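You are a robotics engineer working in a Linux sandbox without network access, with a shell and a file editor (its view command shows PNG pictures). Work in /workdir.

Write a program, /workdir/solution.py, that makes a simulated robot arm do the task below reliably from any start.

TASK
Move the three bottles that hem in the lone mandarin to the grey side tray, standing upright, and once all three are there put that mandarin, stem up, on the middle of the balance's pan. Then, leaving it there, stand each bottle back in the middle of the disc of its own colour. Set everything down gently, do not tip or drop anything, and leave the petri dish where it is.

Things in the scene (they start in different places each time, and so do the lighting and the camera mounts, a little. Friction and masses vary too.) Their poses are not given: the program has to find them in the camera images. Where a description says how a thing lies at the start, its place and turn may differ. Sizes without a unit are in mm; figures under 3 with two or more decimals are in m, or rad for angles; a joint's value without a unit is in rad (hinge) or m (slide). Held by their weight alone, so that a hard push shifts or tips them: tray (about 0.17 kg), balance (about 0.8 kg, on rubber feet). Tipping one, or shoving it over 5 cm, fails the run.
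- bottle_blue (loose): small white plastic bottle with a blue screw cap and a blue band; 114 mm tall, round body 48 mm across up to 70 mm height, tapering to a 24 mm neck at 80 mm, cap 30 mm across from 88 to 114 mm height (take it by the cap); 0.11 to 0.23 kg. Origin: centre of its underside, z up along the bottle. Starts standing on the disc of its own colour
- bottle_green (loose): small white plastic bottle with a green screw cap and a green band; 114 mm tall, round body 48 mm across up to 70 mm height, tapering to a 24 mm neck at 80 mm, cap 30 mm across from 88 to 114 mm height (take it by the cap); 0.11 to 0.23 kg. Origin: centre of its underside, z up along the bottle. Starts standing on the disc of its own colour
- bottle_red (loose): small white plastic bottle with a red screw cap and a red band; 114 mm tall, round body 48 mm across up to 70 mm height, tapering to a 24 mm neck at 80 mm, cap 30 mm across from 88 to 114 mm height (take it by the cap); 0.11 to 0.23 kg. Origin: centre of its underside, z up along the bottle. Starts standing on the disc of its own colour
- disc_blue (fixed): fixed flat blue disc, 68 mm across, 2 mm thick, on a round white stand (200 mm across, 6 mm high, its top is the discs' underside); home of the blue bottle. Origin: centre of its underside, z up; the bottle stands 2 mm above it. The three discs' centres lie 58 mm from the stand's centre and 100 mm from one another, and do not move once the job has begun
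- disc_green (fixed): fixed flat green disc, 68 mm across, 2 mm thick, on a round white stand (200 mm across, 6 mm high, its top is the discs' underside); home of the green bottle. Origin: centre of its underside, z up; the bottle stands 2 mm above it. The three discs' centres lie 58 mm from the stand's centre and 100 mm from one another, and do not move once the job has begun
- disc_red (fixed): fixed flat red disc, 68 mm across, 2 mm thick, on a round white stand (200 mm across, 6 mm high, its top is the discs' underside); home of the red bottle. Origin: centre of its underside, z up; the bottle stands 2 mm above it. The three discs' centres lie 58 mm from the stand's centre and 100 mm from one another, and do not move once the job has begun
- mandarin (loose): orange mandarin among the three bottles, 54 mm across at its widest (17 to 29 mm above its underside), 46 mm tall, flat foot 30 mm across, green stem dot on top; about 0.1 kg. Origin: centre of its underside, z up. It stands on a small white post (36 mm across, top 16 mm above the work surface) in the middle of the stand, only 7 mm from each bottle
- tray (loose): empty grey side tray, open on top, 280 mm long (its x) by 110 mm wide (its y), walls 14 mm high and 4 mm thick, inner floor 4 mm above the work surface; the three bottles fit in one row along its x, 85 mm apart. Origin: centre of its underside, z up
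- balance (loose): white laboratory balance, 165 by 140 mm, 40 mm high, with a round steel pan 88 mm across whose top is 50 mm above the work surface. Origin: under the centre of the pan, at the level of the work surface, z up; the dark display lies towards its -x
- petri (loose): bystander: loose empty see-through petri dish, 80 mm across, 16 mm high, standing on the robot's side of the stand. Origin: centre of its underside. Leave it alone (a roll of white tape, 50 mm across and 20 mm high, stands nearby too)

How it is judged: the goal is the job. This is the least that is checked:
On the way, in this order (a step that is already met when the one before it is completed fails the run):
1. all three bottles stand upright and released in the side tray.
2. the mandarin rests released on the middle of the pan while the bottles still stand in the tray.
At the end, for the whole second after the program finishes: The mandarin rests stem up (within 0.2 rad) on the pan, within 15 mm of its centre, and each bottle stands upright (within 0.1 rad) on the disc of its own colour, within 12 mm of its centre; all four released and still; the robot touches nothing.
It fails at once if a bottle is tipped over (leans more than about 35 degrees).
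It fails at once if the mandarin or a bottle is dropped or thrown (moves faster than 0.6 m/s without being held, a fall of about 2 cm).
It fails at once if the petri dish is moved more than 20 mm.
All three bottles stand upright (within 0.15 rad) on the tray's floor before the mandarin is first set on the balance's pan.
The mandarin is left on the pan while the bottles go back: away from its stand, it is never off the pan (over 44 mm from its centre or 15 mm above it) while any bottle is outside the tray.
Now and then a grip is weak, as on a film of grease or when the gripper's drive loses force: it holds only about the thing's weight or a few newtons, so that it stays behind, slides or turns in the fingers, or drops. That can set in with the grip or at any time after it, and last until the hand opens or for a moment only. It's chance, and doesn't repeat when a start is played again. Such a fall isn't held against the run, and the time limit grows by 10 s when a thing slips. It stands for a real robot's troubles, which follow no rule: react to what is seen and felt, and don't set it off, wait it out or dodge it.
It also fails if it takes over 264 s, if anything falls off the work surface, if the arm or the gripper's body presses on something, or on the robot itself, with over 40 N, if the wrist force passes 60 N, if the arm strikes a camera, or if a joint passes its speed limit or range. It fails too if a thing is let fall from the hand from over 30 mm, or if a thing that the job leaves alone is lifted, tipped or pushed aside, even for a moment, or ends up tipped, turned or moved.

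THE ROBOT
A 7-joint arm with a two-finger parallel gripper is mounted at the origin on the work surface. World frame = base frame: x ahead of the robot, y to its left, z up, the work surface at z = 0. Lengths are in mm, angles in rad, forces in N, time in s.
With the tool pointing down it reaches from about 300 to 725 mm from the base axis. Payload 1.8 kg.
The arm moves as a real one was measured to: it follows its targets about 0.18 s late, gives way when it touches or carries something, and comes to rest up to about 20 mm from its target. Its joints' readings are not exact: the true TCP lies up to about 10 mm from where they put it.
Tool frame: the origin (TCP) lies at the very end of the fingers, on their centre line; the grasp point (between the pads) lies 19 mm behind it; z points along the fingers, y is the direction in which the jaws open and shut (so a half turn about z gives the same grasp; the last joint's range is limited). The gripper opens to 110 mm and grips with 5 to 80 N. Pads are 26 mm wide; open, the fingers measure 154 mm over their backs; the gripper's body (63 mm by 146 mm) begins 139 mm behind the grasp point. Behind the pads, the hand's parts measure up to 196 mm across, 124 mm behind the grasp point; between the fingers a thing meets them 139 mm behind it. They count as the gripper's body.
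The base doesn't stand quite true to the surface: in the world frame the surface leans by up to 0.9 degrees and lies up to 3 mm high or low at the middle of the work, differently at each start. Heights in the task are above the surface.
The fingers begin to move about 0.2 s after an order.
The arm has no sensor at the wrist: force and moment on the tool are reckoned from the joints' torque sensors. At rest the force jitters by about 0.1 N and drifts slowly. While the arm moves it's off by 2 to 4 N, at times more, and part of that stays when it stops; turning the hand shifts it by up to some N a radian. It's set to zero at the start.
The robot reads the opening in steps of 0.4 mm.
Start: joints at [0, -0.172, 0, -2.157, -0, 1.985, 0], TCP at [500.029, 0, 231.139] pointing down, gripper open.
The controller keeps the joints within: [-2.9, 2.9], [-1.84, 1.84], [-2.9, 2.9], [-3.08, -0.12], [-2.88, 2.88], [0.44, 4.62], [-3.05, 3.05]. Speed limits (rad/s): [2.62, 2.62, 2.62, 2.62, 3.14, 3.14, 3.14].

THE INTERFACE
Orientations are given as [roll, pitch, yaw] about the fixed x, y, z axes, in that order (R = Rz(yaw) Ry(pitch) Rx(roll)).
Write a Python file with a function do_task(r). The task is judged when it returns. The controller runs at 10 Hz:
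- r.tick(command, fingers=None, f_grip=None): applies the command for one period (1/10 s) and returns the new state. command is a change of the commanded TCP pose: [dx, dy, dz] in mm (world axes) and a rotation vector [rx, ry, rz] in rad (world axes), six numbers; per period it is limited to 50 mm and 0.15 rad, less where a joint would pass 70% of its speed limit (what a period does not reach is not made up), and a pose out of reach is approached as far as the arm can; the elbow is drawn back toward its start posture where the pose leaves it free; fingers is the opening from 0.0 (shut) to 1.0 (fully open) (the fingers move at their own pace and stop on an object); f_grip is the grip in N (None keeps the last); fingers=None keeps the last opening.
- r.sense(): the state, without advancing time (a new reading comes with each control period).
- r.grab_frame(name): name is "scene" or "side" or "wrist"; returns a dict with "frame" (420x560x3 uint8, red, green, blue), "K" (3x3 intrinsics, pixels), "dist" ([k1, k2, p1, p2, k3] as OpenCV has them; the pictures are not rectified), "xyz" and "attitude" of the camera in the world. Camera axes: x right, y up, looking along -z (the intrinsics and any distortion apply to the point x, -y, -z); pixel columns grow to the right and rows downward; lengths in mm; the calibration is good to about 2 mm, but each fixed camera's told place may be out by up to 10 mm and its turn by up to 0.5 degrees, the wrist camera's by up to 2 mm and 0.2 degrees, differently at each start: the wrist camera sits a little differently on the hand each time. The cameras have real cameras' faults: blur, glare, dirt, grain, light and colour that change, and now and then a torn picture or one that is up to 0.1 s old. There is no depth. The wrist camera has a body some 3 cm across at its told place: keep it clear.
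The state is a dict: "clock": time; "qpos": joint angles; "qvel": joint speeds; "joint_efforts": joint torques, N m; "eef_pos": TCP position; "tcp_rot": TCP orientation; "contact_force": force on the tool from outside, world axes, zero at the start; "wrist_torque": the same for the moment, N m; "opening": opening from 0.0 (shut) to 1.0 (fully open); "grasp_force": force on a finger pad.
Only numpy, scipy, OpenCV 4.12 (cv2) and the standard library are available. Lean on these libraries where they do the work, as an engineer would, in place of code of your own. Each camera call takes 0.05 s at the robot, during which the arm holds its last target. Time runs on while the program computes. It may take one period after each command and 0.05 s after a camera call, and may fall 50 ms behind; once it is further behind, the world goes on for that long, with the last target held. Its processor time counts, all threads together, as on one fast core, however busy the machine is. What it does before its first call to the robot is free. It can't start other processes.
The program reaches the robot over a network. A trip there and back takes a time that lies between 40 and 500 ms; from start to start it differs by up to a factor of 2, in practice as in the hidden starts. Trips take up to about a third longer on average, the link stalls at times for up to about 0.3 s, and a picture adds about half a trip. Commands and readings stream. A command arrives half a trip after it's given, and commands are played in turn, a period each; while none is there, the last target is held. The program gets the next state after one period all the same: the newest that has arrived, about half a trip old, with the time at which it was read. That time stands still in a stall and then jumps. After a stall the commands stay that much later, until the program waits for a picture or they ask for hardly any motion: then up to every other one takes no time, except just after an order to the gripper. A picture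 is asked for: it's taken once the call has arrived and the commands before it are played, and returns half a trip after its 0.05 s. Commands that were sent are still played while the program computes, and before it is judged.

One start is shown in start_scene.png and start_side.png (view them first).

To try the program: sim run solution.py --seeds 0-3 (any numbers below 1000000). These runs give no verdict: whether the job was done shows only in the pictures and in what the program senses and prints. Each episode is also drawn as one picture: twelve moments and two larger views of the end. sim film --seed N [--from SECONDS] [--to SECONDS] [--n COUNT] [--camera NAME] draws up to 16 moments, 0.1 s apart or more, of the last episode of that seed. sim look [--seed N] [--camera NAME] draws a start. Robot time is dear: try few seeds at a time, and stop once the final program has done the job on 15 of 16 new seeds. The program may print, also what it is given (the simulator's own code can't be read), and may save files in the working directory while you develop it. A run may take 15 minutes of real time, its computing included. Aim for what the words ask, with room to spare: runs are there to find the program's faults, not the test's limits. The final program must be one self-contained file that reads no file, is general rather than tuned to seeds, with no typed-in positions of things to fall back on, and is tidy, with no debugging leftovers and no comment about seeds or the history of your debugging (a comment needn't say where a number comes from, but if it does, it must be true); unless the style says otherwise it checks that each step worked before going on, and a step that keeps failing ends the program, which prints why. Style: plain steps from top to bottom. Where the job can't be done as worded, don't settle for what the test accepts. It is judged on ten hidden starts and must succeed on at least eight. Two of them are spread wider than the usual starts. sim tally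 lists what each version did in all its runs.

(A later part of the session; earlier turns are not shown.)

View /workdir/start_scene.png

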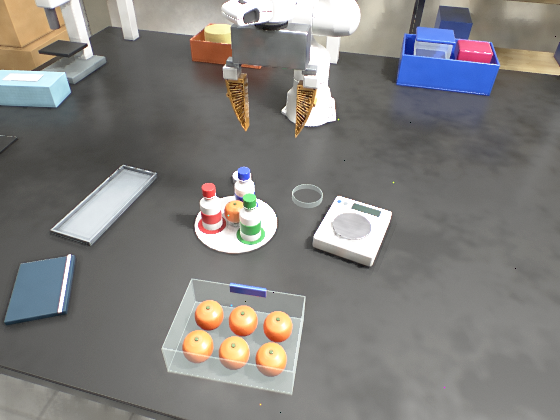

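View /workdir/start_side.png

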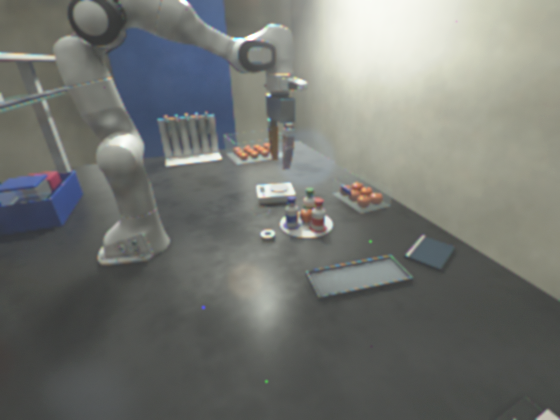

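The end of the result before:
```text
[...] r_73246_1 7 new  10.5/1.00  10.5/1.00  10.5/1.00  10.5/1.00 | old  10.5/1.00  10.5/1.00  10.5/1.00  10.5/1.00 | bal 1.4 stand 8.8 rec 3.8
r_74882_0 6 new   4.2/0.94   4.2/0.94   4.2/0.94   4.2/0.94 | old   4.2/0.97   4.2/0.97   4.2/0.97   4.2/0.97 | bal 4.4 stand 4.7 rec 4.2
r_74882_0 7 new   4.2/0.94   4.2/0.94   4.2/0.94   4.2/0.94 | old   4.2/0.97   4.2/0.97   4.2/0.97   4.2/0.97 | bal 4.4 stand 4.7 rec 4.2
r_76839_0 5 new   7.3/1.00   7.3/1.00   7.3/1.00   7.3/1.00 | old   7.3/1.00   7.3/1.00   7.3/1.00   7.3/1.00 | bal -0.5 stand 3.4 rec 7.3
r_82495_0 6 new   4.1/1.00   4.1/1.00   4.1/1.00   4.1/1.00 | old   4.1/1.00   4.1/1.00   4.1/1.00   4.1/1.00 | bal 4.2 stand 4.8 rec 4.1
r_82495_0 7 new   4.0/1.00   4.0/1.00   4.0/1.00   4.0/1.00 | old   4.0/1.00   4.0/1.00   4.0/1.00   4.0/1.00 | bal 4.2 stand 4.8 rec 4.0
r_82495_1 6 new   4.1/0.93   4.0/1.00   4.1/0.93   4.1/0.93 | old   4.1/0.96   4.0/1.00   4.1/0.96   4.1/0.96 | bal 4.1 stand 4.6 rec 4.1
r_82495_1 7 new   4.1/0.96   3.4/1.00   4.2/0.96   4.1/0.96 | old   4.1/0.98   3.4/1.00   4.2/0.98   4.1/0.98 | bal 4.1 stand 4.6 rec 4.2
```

```bash
cd /workdir && python3 -m pyflakes solution.py 2>/dev/null; awk 'length>100' solution.py; sim run solution.py --seeds 1006,2001,2002,2003,2004 2>&1 | tee log_2001.txt
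cat > ends.py <<'E'
import re,sys,subprocess,cv2,numpy as np
txt=open(sys.argv[1]).read(); rows=[]
for seed,pic in re.findall(r'seed (\d+) drawn, picture: (\S+)',txt):
    block=txt.split(f'seed {seed}: ')[1].split('\nseed ')[0]
    im=cv2.imread(pic)[675:]
    t=re.findall(r'([\d.]+) s  mandarin: set down',block)
    extra=np.zeros((450,600,3),np.uint8)
    if t:
        t=float(t[-1])
        o=subprocess.run(['sim','film','--seed',seed,'--from',str(t-0.1),'--to',str(t+0.1),'--n','2','--camera','wrist'],capture_output=True,text=True).stdout
        p=cv2.imread(o.split()[-1]); h=p.shape[0]; extra=cv2.resize(p[:,:h*4//3],(600,450),interpolation=cv2.INTER_CUBIC)
    row=np.hstack([extra,im])[:400]; cv2.putText(row,seed,(10,60),0,1.2,(0,255,255),2); rows.append(row)
cv2.imwrite('m.png',np.vstack(rows))
E
python3 ends.py log_2001.txt
```

View /workdir/m.png

```text
seed 1006: ran (202.29 s, 0.95 s of it while the program computed)
  peaks (forces smoothed over 0.04 s; joint_speed as a share of its limit): {'wrist_N': 5.0, 'joint_speed': 0.27}
  printed:
     45.0 s  blue bottle: set down 2.7 mm from its mark
     66.4 s  green bottle: set down 1.7 mm from its mark
     88.7 s  red bottle: set down 3.5 mm from its mark
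    101.3 s  mandarin: no firm grip
    117.0 s  mandarin: set down 2.7 mm from its mark
    140.3 s  red bottle: set down 3.3 mm from its mark
    149.7 s  green bottle: no firm grip
    169.3 s  green bottle: set down 1.7 mm from its mark
    178.9 s  blue bottle: no firm grip
    198.3 s  blue bottle: set down 1.8 mm from its mark
    The job is done.
seed 2001: ran (167.29 s, 0.87 s of it while the program computed)
  peaks (forces smoothed over 0.04 s; joint_speed as a share of its limit): {'wrist_N': 4.51, 'joint_speed': 0.3}
  printed:
     39.2 s  blue bottle: set down 0.7 mm from its mark
     61.0 s  red bottle: set down 1.6 mm from its mark
     81.8 s  green bottle: set down 1.3 mm from its mark
    103.3 s  mandarin: set down 1.5 mm from its mark
    123.8 s  green bottle: set down 0.6 mm from its mark
    144.2 s  red bottle: set down 1.0 mm from its mark
    163.3 s  blue bottle: set down 1.1 mm from its mark
    The job is done.
seed 2002: ran (164.26 s, 0.81 s of it while the program computed)
  peaks (forces smoothed over 0.04 s; joint_speed as a share of its limit): {'wrist_N': 6.08, 'joint_speed': 0.31}
  printed:
     39.4 s  green bottle: set down 0.8 mm from its mark
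     57.8 s  blue bottle: set down 1.5 mm from its mark
     78.5 s  red bottle: set down 2.5 mm from its mark
    100.6 s  mandarin: set down 1.0 mm from its mark
    120.9 s  red bottle: set down 0.6 mm from its mark
    140.4 s  blue bottle: set down 0.3 mm from its mark
    160.1 s  green bottle: set down 0.7 mm from its mark
    The job is done.
seed 2003: ran (182.45 s, 0.86 s of it while the program computed)
  peaks (forces smoothed over 0.04 s; joint_speed as a share of its limit): {'wrist_N': 4.75, 'joint_speed': 0.29}
  printed:
     43.1 s  red bottle: set down 4.4 mm from its mark
     66.2 s  green bottle: set down 0.2 mm from its mark
     91.0 s  blue bottle: set down 3.4 mm from its mark
    112.7 s  mandarin: set down 1.2 mm from its mark
    135.8 s  blue bottle: set down 3.0 mm from its mark
    157.4 s  green bottle: set down 1.6 mm from its mark
    178.4 s  red bottle: set down 2.4 mm from its mark
    The job is done.
seed 2004: ran (180.13 s, 0.91 s of it while the program computed)
  peaks (forces smoothed over 0.04 s; joint_speed as a share of its limit): {'wrist_N': 4.37, 'joint_speed': 0.3}
  printed:
     40.5 s  green bottle: set down 1.7 mm from its mark
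     59.5 s  red bottle: set down 1.4 mm from its mark
     71.0 s  blue bottle: it slipped while being lifted
     89.7 s  blue bottle: set down 1.2 mm from its mark
    101.2 s  mandarin: no firm grip
    116.6 s  mandarin: set down 1.2 mm from its mark
    137.1 s  blue bottle: set down 2.5 mm from its mark
    156.2 s  red bottle: set down 0.3 mm from its mark
    176.1 s  green bottle: set down 1.2 mm from its mark
    The job is done.
seed 1006 drawn, picture: /workdir/pics/film_32_1006.png
seed 2001 drawn, picture: /workdir/pics/film_32_2001.png
seed 2002 drawn, picture: /workdir/pics/film_32_2002.png
seed 2003 drawn, picture: /workdir/pics/film_32_2003.png
seed 2004 drawn, picture: /workdir/pics/film_32_2004.png
5 run
```

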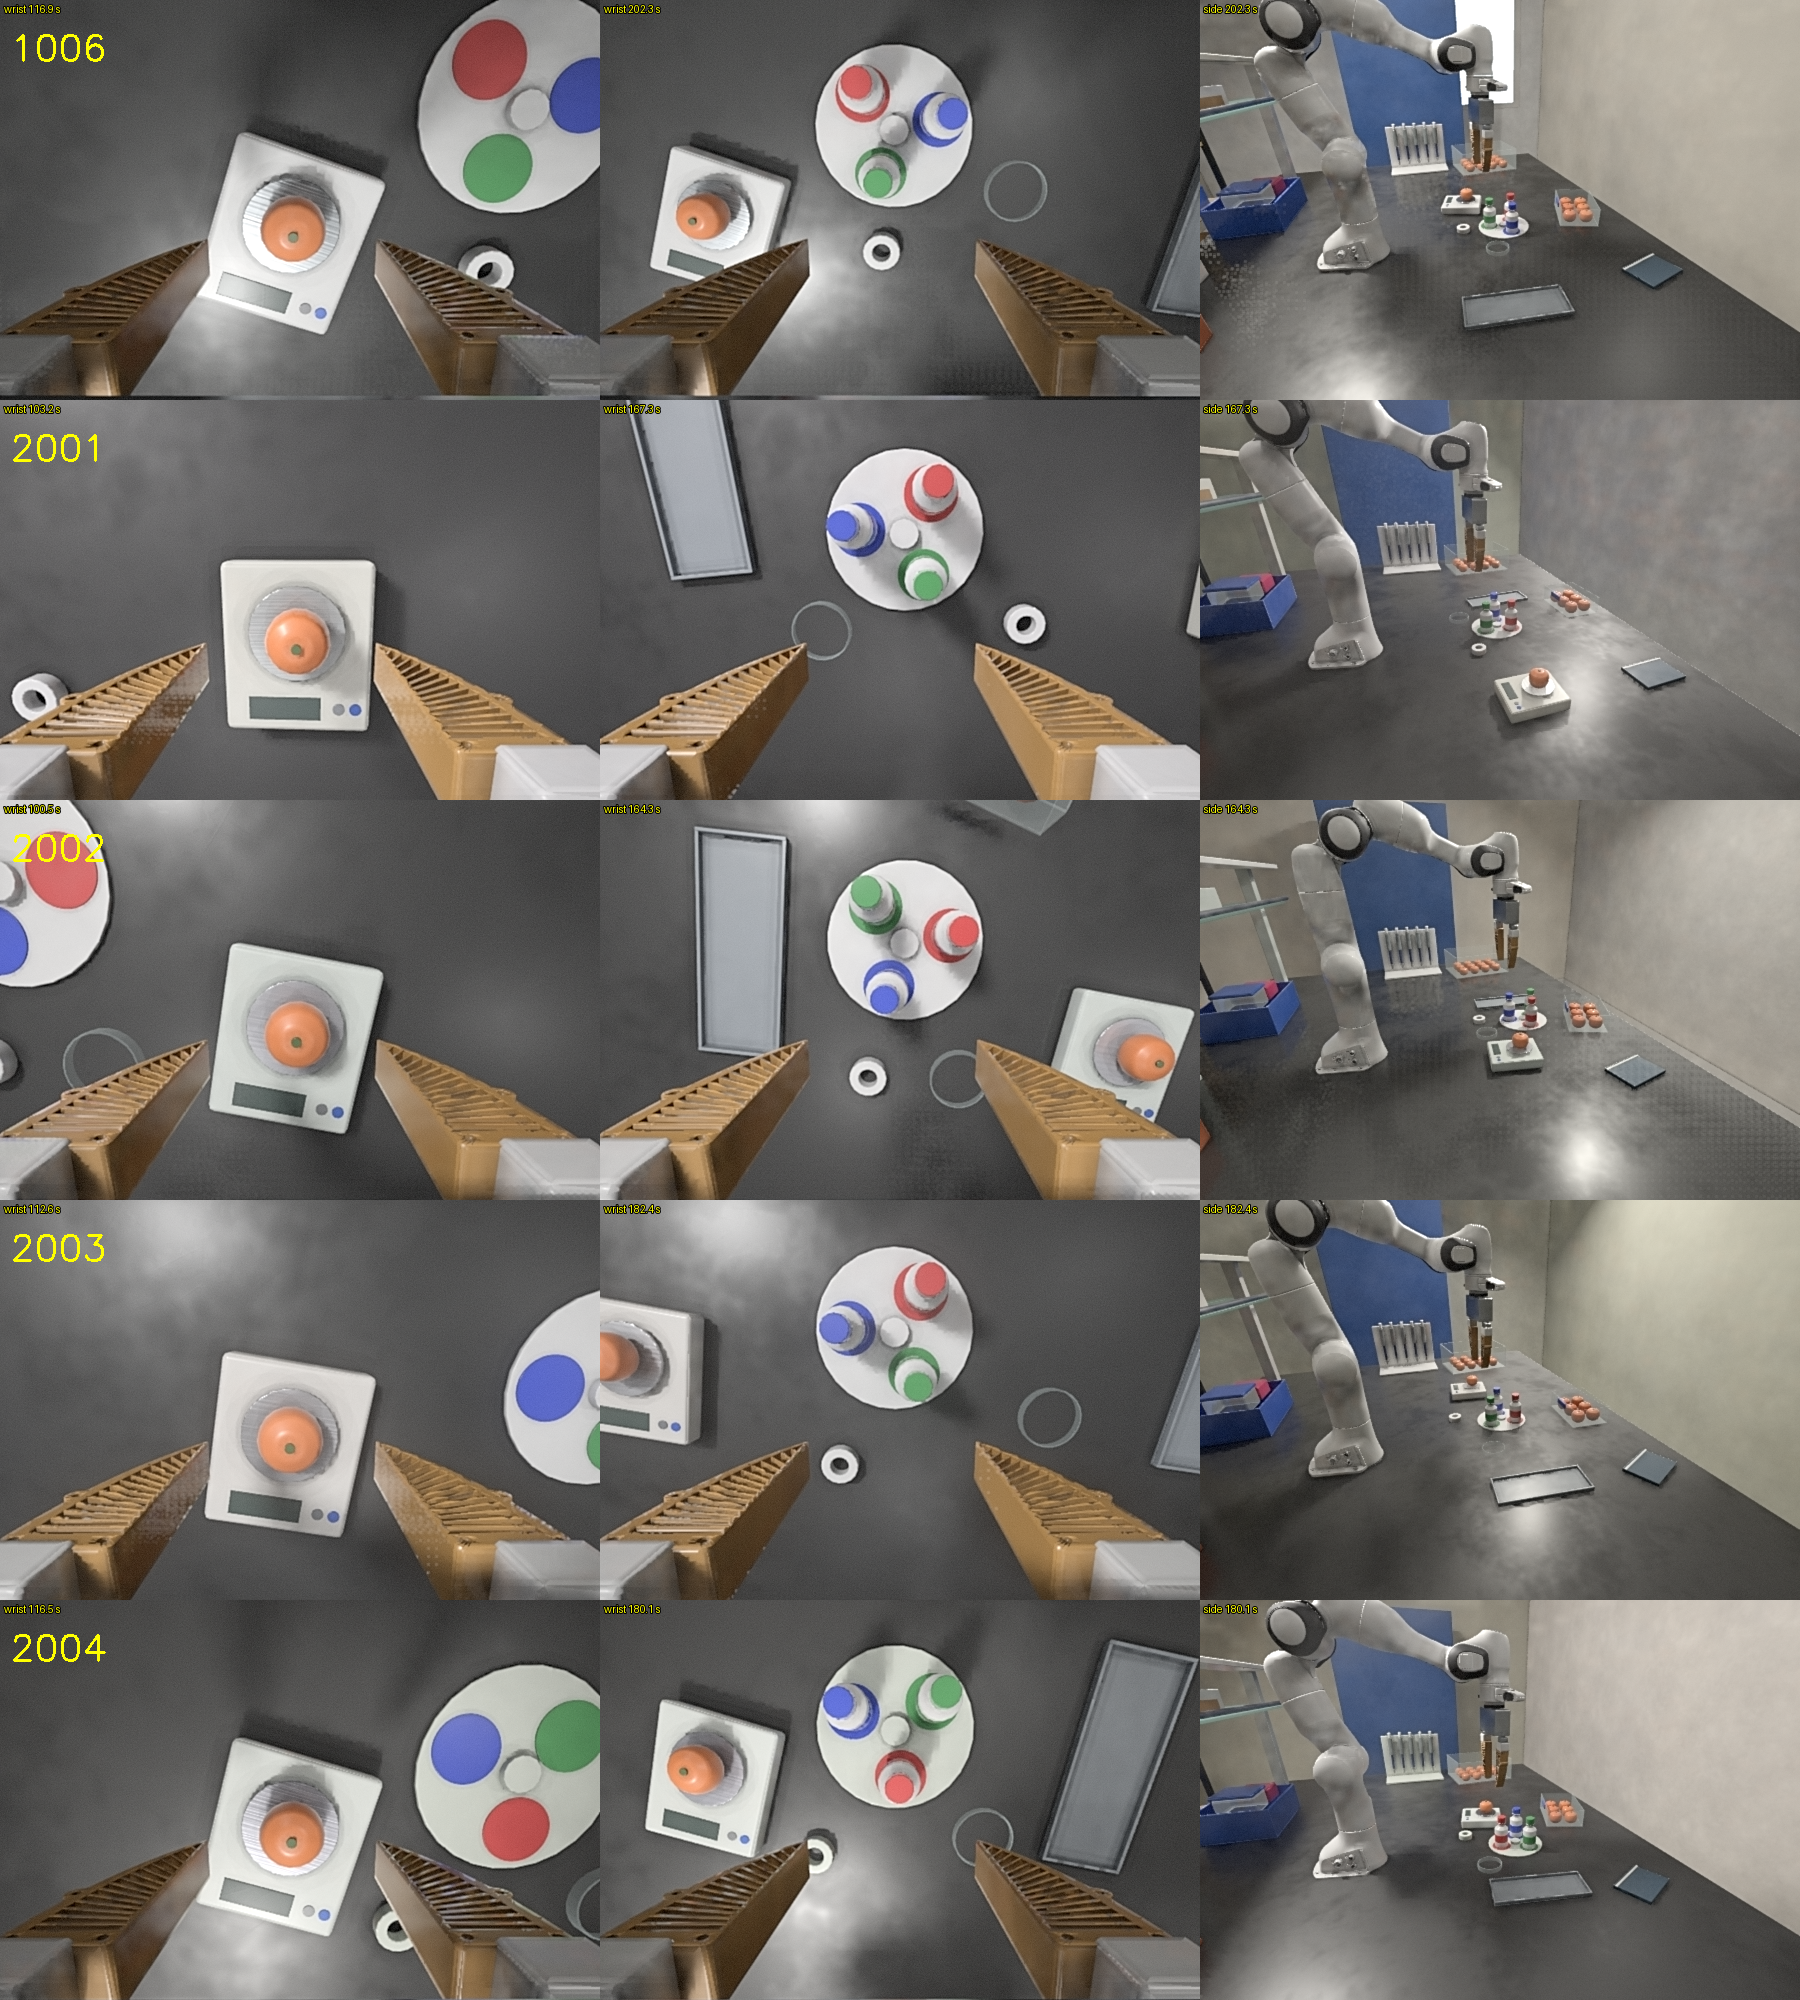

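```bash
cd /workdir && sim run solution.py --seeds 2005-2008 2>&1 | tee log_2005.txt; python3 ends.py log_2005.txt
```

View /workdir/m.png

```text
seed 2005: ran (169.43 s, 0.68 s of it while the program computed)
  peaks (forces smoothed over 0.04 s; joint_speed as a share of its limit): {'wrist_N': 4.73, 'joint_speed': 0.25}
  printed:
     42.4 s  red bottle: set down 2.6 mm from its mark
     62.3 s  green bottle: set down 1.6 mm from its mark
     83.1 s  blue bottle: set down 1.1 mm from its mark
    104.4 s  mandarin: set down 1.2 mm from its mark
    125.6 s  blue bottle: set down 3.0 mm from its mark
    145.6 s  green bottle: set down 3.0 mm from its mark
    165.5 s  red bottle: set down 0.8 mm from its mark
    The job is done.
seed 2006: ran (191.91 s, 0.83 s of it while the program computed)
  peaks (forces smoothed over 0.04 s; joint_speed as a share of its limit): {'wrist_N': 4.86, 'joint_speed': 0.26}
  printed:
     44.4 s  green bottle: set down 2.3 mm from its mark
     65.1 s  blue bottle: set down 1.0 mm from its mark
     87.1 s  red bottle: set down 0.4 mm from its mark
    109.0 s  mandarin: set down 0.6 mm from its mark
    131.5 s  red bottle: set down 2.5 mm from its mark
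    140.7 s  blue bottle: no firm grip
    158.8 s  blue bottle: set down 1.9 mm from its mark
    169.1 s  green bottle: no firm grip
    187.8 s  green bottle: set down 2.8 mm from its mark
    The job is done.
seed 2007: ran (180.49 s, 0.78 s of it while the program computed)
  peaks (forces smoothed over 0.04 s; joint_speed as a share of its limit): {'wrist_N': 5.9, 'joint_speed': 0.26}
  printed:
     44.2 s  blue bottle: set down 2.2 mm from its mark
     66.0 s  green bottle: set down 2.7 mm from its mark
     88.6 s  red bottle: set down 0.5 mm from its mark
    111.7 s  mandarin: set down 1.7 mm from its mark
    133.8 s  red bottle: set down 4.5 mm from its mark
    155.5 s  green bottle: set down 4.7 mm from its mark
    176.5 s  blue bottle: set down 2.5 mm from its mark
    The job is done.
seed 2008: ran (172.86 s, 0.82 s of it while the program computed)
  peaks (forces smoothed over 0.04 s; joint_speed as a share of its limit): {'wrist_N': 3.63, 'joint_speed': 0.26}
  printed:
     41.6 s  red bottle: set down 2.1 mm from its mark
     61.4 s  green bottle: set down 1.6 mm from its mark
     82.6 s  blue bottle: set down 2.8 mm from its mark
    104.3 s  mandarin: set down 0.7 mm from its mark
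    127.0 s  blue bottle: set down 0.8 mm from its mark
    149.3 s  green bottle: set down 0.6 mm from its mark
    169.0 s  red bottle: set down 2.7 mm from its mark
    The job is done.
seed 2005 drawn, picture: /workdir/pics/film_36_2005.png
seed 2006 drawn, picture: /workdir/pics/film_36_2006.png
seed 2007 drawn, picture: /workdir/pics/film_36_2007.png
seed 2008 drawn, picture: /workdir/pics/film_36_2008.png
4 run
```

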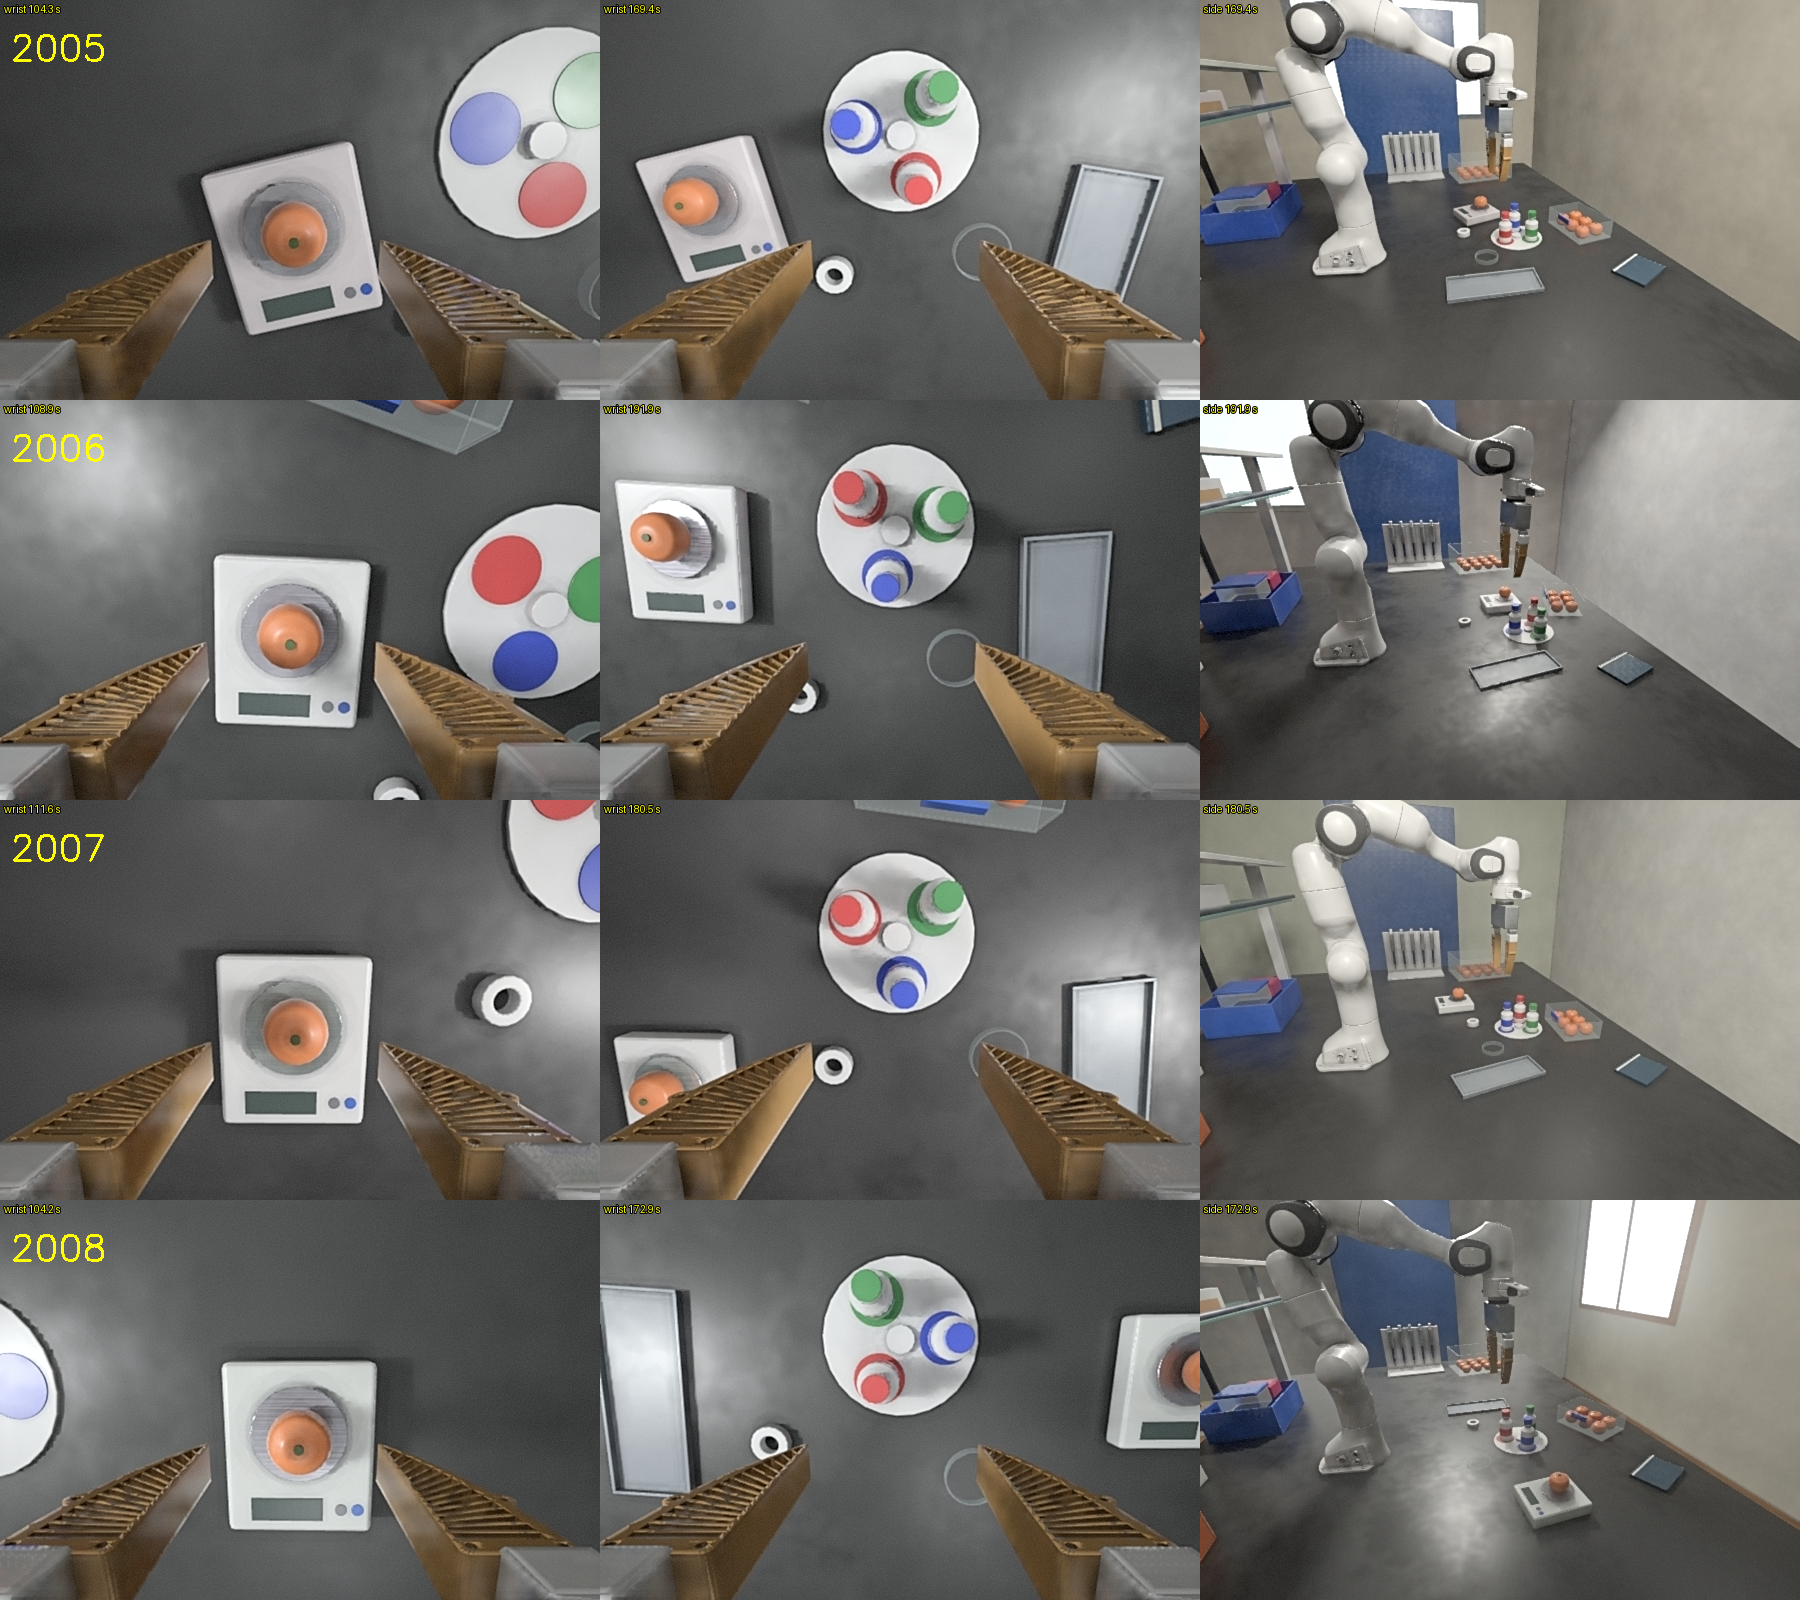

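```bash
cd /workdir && sim run solution.py --seeds 2009-2012 2>&1 | tee log_2009.txt; python3 ends.py log_2009.txt
```

View /workdir/m.png

```text
seed 2009: ran (183.39 s, 0.84 s of it while the program computed)
  peaks (forces smoothed over 0.04 s; joint_speed as a share of its limit): {'wrist_N': 6.54, 'joint_speed': 0.28}
  printed:
     28.8 s  blue bottle: no firm grip
     46.3 s  blue bottle: set down 4.0 mm from its mark
     55.2 s  green bottle: no firm grip
     73.4 s  green bottle: set down 3.6 mm from its mark
     95.3 s  red bottle: set down 3.6 mm from its mark
    116.5 s  mandarin: set down 0.5 mm from its mark
    138.8 s  red bottle: set down 0.4 mm from its mark
    159.3 s  green bottle: set down 4.1 mm from its mark
    179.5 s  blue bottle: set down 0.2 mm from its mark
    The job is done.
seed 2010: ran (175.49 s, 0.85 s of it while the program computed)
  peaks (forces smoothed over 0.04 s; joint_speed as a share of its limit): {'wrist_N': 5.17, 'joint_speed': 0.31}
  printed:
     42.1 s  blue bottle: set down 1.2 mm from its mark
     62.6 s  green bottle: set down 1.8 mm from its mark
     85.6 s  red bottle: set down 3.7 mm from its mark
    108.8 s  mandarin: set down 2.7 mm from its mark
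    130.9 s  red bottle: set down 0.7 mm from its mark
    151.8 s  green bottle: set down 0.6 mm from its mark
    171.2 s  blue bottle: set down 0.5 mm from its mark
    The job is done.
seed 2011: ran (176.31 s, 0.87 s of it while the program computed)
  peaks (forces smoothed over 0.04 s; joint_speed as a share of its limit): {'wrist_N': 4.31, 'joint_speed': 0.24}
  printed:
     28.9 s  blue bottle: no firm grip
     45.5 s  blue bottle: set down 1.0 mm from its mark
     64.2 s  green bottle: set down 0.8 mm from its mark
     83.2 s  red bottle: set down 1.0 mm from its mark
     94.7 s  mandarin: no firm grip
    113.5 s  mandarin: set down 2.0 mm from its mark
    134.4 s  red bottle: set down 0.9 mm from its mark
    152.8 s  green bottle: set down 0.2 mm from its mark
    172.2 s  blue bottle: set down 0.7 mm from its mark
    The job is done.
seed 2012: ran (171.17 s, 0.89 s of it while the program computed)
  peaks (forces smoothed over 0.04 s; joint_speed as a share of its limit): {'wrist_N': 4.96, 'joint_speed': 0.33}
  printed:
     41.7 s  blue bottle: set down 1.6 mm from its mark
     63.4 s  green bottle: set down 3.6 mm from its mark
     84.5 s  red bottle: set down 3.5 mm from its mark
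    106.0 s  mandarin: set down 0.4 mm from its mark
    127.5 s  red bottle: set down 0.8 mm from its mark
    147.5 s  green bottle: set down 0.9 mm from its mark
    167.0 s  blue bottle: set down 1.5 mm from its mark
    The job is done.
seed 2009 drawn, picture: /workdir/pics/film_40_2009.png
seed 2010 drawn, picture: /workdir/pics/film_40_2010.png
seed 2011 drawn, picture: /workdir/pics/film_40_2011.png
seed 2012 drawn, picture: /workdir/pics/film_40_2012.png
4 run
```

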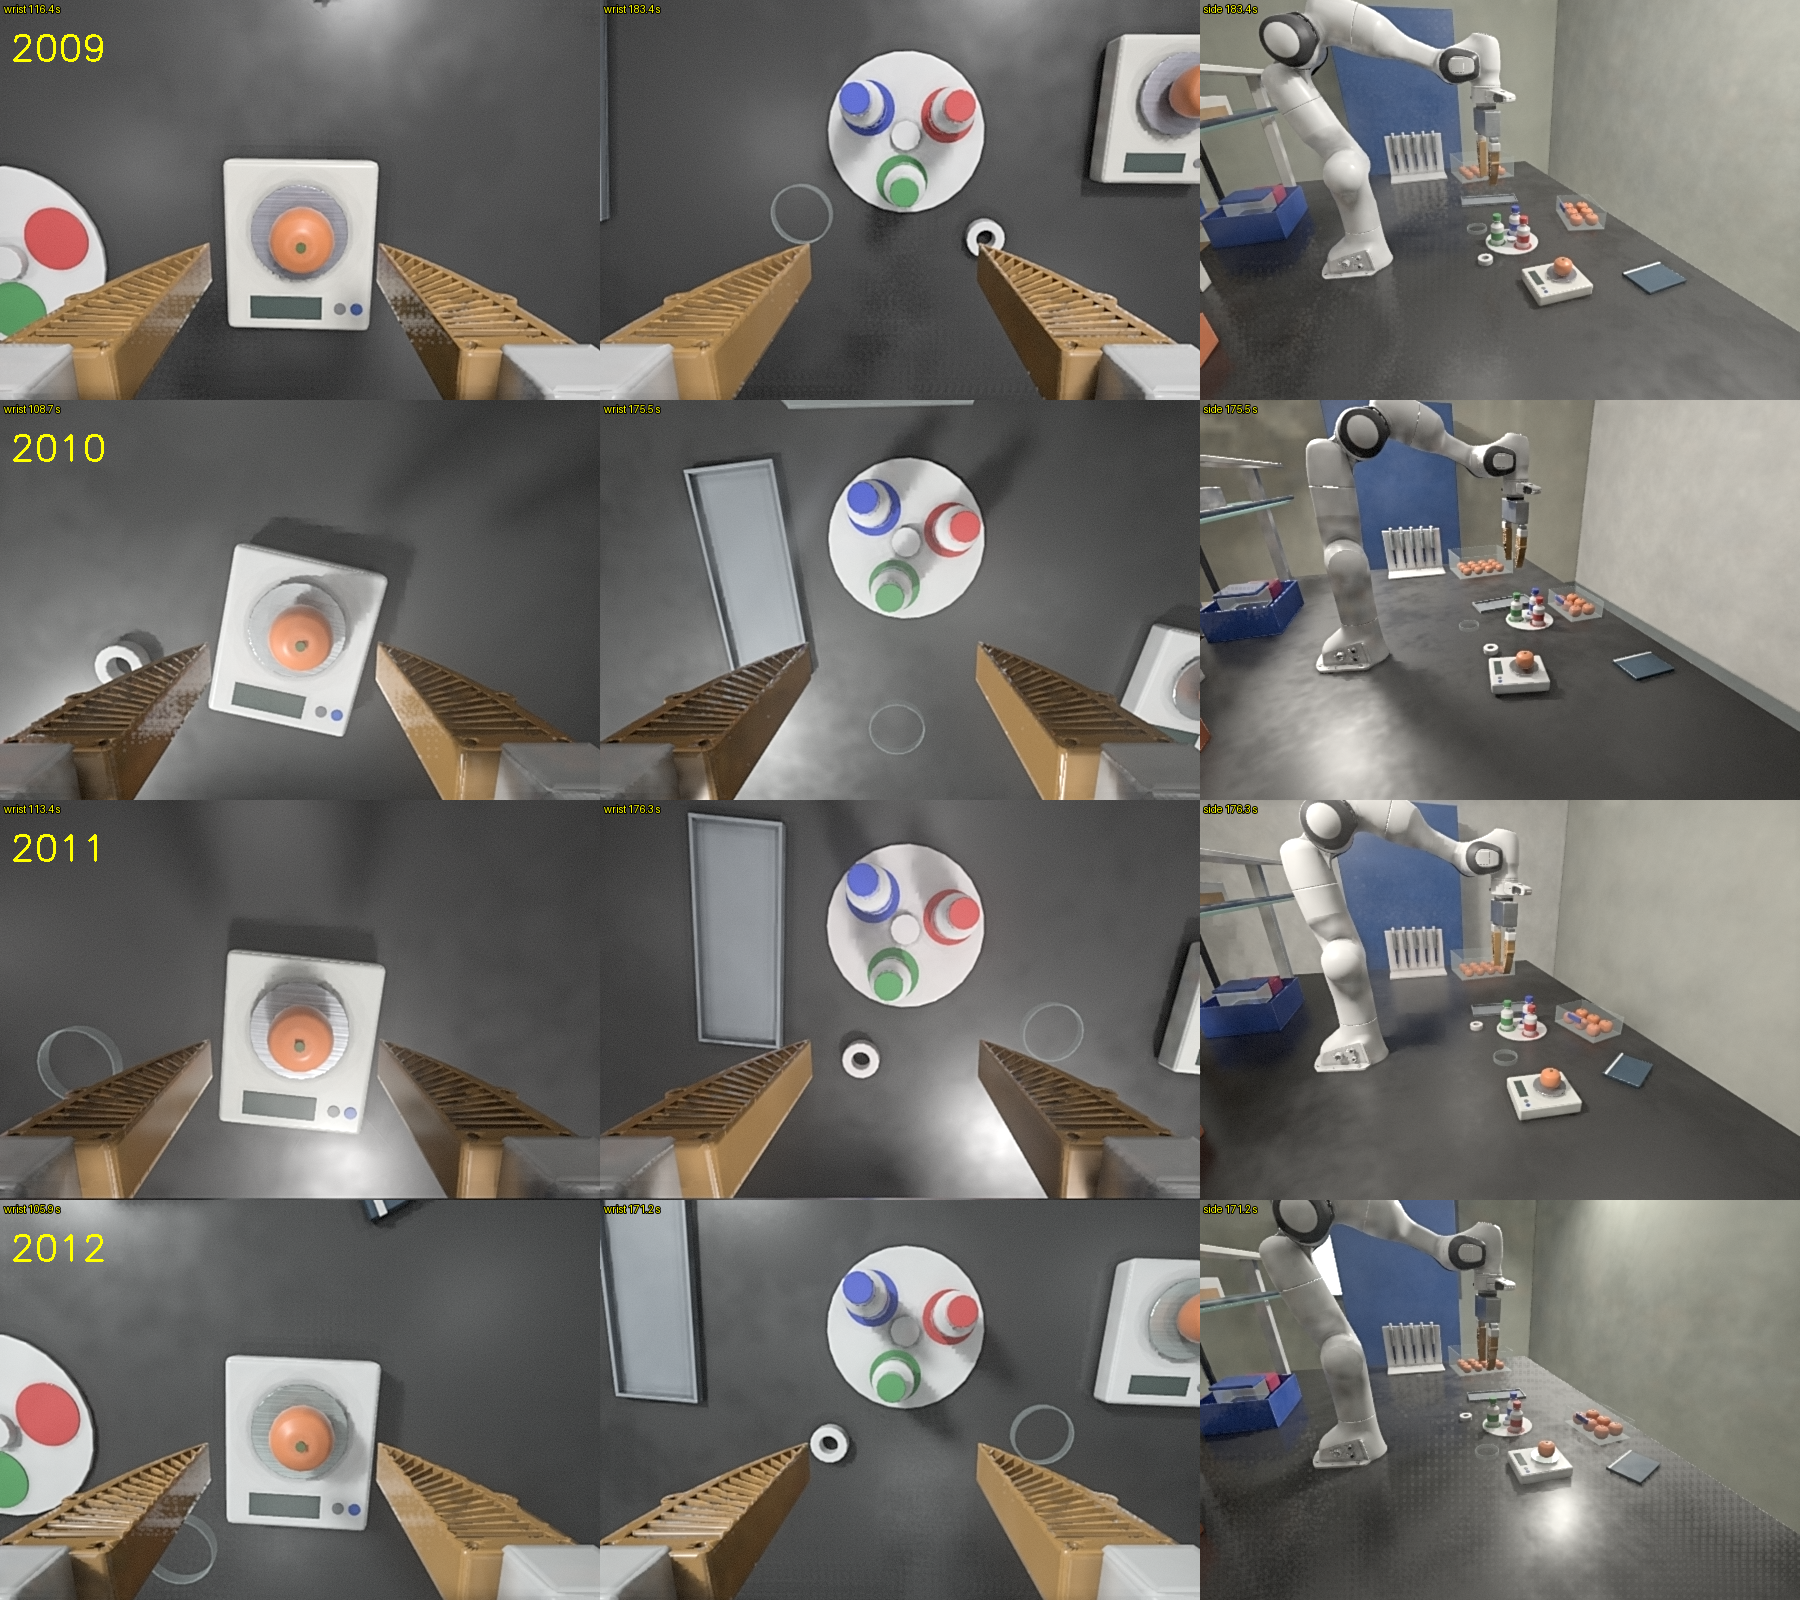

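```bash
cd /workdir && sim run solution.py --seeds 2013-2016 2>&1 | tee log_2013.txt; python3 ends.py log_2013.txt; sim tally
```

View /workdir/m.png

```text
seed 2013: ran (163.53 s, 1.02 s of it while the program computed)
  peaks (forces smoothed over 0.04 s; joint_speed as a share of its limit): {'wrist_N': 3.64, 'joint_speed': 0.33}
  printed:
     41.0 s  red bottle: set down 1.1 mm from its mark
     59.7 s  green bottle: set down 2.6 mm from its mark
     80.9 s  blue bottle: set down 3.7 mm from its mark
    101.1 s  mandarin: set down 1.7 mm from its mark
    122.1 s  blue bottle: set down 3.1 mm from its mark
    140.9 s  green bottle: set down 1.9 mm from its mark
    159.6 s  red bottle: set down 4.4 mm from its mark
    The job is done.
seed 2014: ran (164.82 s, 0.73 s of it while the program computed)
  peaks (forces smoothed over 0.04 s; joint_speed as a share of its limit): {'wrist_N': 4.52, 'joint_speed': 0.28}
  printed:
     39.0 s  green bottle: set down 0.3 mm from its mark
     57.7 s  red bottle: set down 2.2 mm from its mark
     78.9 s  blue bottle: set down 0.0 mm from its mark
     99.5 s  mandarin: set down 1.9 mm from its mark
    120.2 s  blue bottle: set down 3.1 mm from its mark
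    139.1 s  red bottle: set down 1.5 mm from its mark
    158.3 s  green bottle: set down 2.6 mm from its mark
    The job is done.
seed 2015: ran (198.62 s, 0.94 s of it while the program computed)
  peaks (forces smoothed over 0.04 s; joint_speed as a share of its limit): {'wrist_N': 4.6, 'joint_speed': 0.32}
  printed:
     44.6 s  green bottle: set down 2.4 mm from its mark
     67.8 s  red bottle: set down 3.7 mm from its mark
     93.7 s  blue bottle: set down 3.5 mm from its mark
    107.7 s  mandarin: no firm grip
    125.6 s  mandarin: set down 0.6 mm from its mark
    148.4 s  blue bottle: set down 1.2 mm from its mark
    170.8 s  red bottle: set down 0.6 mm from its mark
    194.4 s  green bottle: set down 1.6 mm from its mark
    The job is done.
seed 2016: ran (201.53 s, 0.93 s of it while the program computed)
  peaks (forces smoothed over 0.04 s; joint_speed as a share of its limit): {'wrist_N': 7.21, 'joint_speed': 0.25}
  printed:
     46.0 s  red bottle: set down 0.4 mm from its mark
     68.0 s  green bottle: set down 2.7 mm from its mark
     78.0 s  blue bottle: no firm grip
     98.7 s  blue bottle: set down 2.7 mm from its mark
    121.1 s  mandarin: set down 2.4 mm from its mark
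    144.8 s  blue bottle: set down 4.2 mm from its mark
    155.5 s  green bottle: no firm grip
    175.3 s  green bottle: set down 3.8 mm from its mark
    197.4 s  red bottle: set down 4.4 mm from its mark
    The job is done.
seed 2013 drawn, picture: /workdir/pics/film_44_2013.png
seed 2014 drawn, picture: /workdir/pics/film_44_2014.png
seed 2015 drawn, picture: /workdir/pics/film_44_2015.png
seed 2016 drawn, picture: /workdir/pics/film_44_2016.png
4 run
version 1, probe.py: 2 runs, on seeds 0-1; peak wrist force 1 N, highest fall 0 mm, largest shift of a thing to be left alone 0 mm
version 2, probe2.py: 3 runs, on seeds 8,24,27; peak wrist force 1 N, highest fall 0 mm, largest shift of a thing to be left alone 0 mm
version 3, dev.py: 1 runs, on seeds 2; peak wrist force 8 N, highest fall 0 mm, largest shift of a thing to be left alone 0 mm
version 4, dev.py: 3 runs, on seeds 0,8,24; peak wrist force 6 N, highest fall 0 mm, largest shift of a thing to be left alone 0 mm
version 5, dev_inj.py: 3 runs, on seeds 10,17,23; peak wrist force 14 N, highest fall 42 mm, largest shift of a thing to be left alone 5 mm
version 6, dev_inj.py: 1 runs, on seeds 12; peak wrist force 6 N, highest fall 0 mm, largest shift of a thing to be left alone 0 mm
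version 7, dev.py: 3 runs, on seeds 17,19,25; peak wrist force 7 N, highest fall 0 mm, largest shift of a thing to be left alone 0 mm
version 8, dev.py: 3 runs, on seeds 19,30-31; peak wrist force 12 N, highest fall 0 mm, largest shift of a thing to be left alone 0 mm
version 9, solution.py: 8 runs, on seeds 1001-1008; peak wrist force 7 N, highest fall 0 mm, largest shift of a thing to be left alone 0 mm
version 10, solution.py as it stands: 17 runs, on seeds 1006,2001-2016; peak wrist force 7 N, highest fall 0 mm, largest shift of a thing to be left alone 0 mm
```

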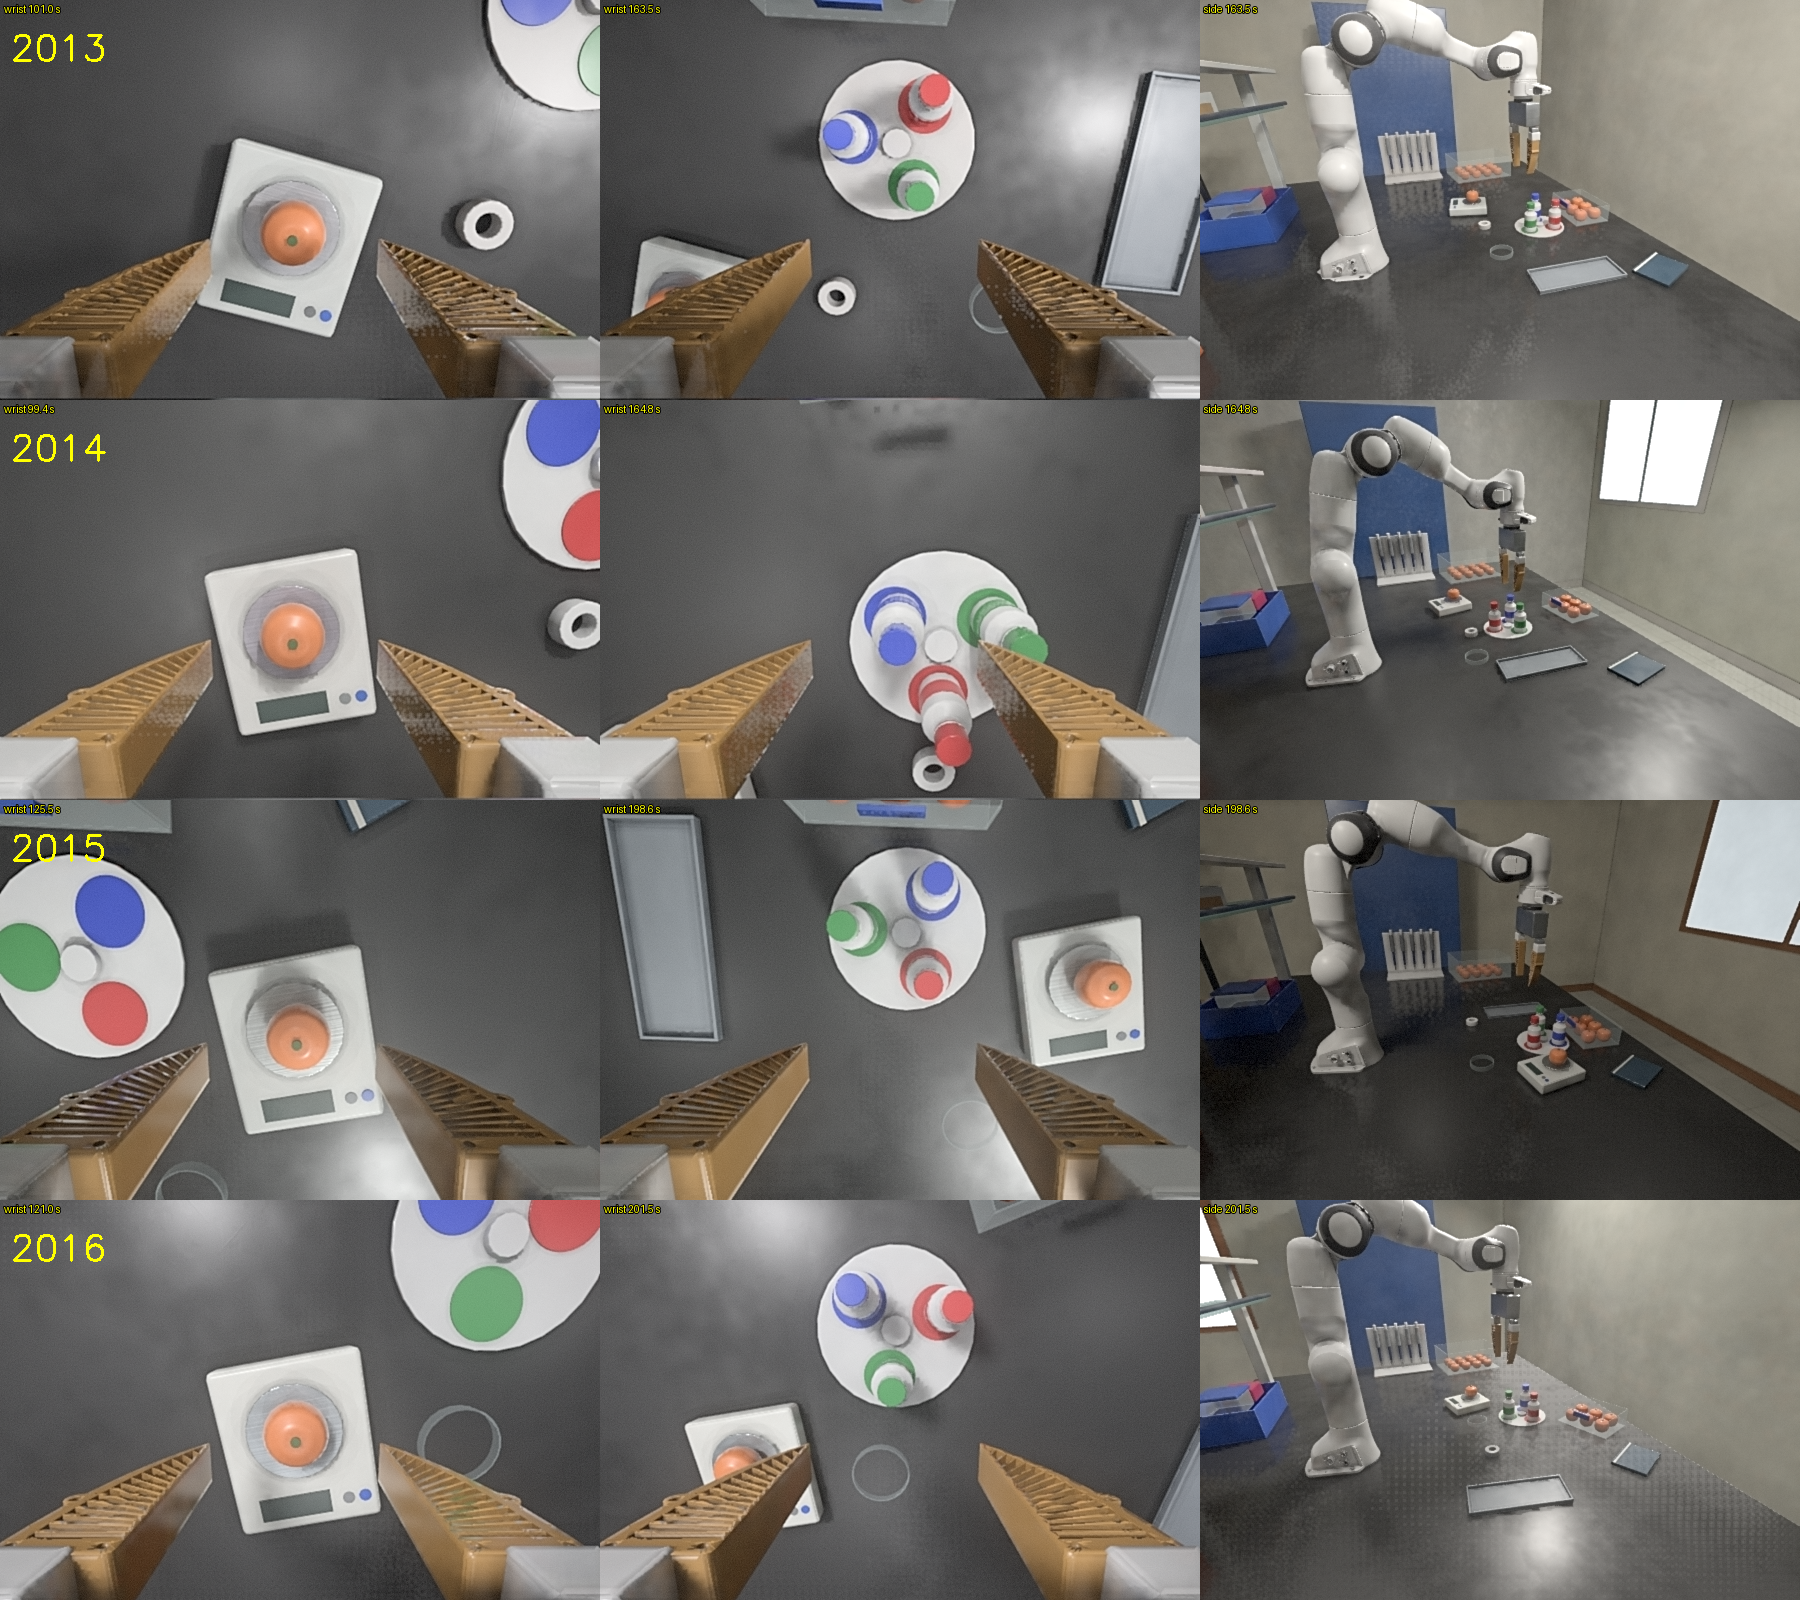

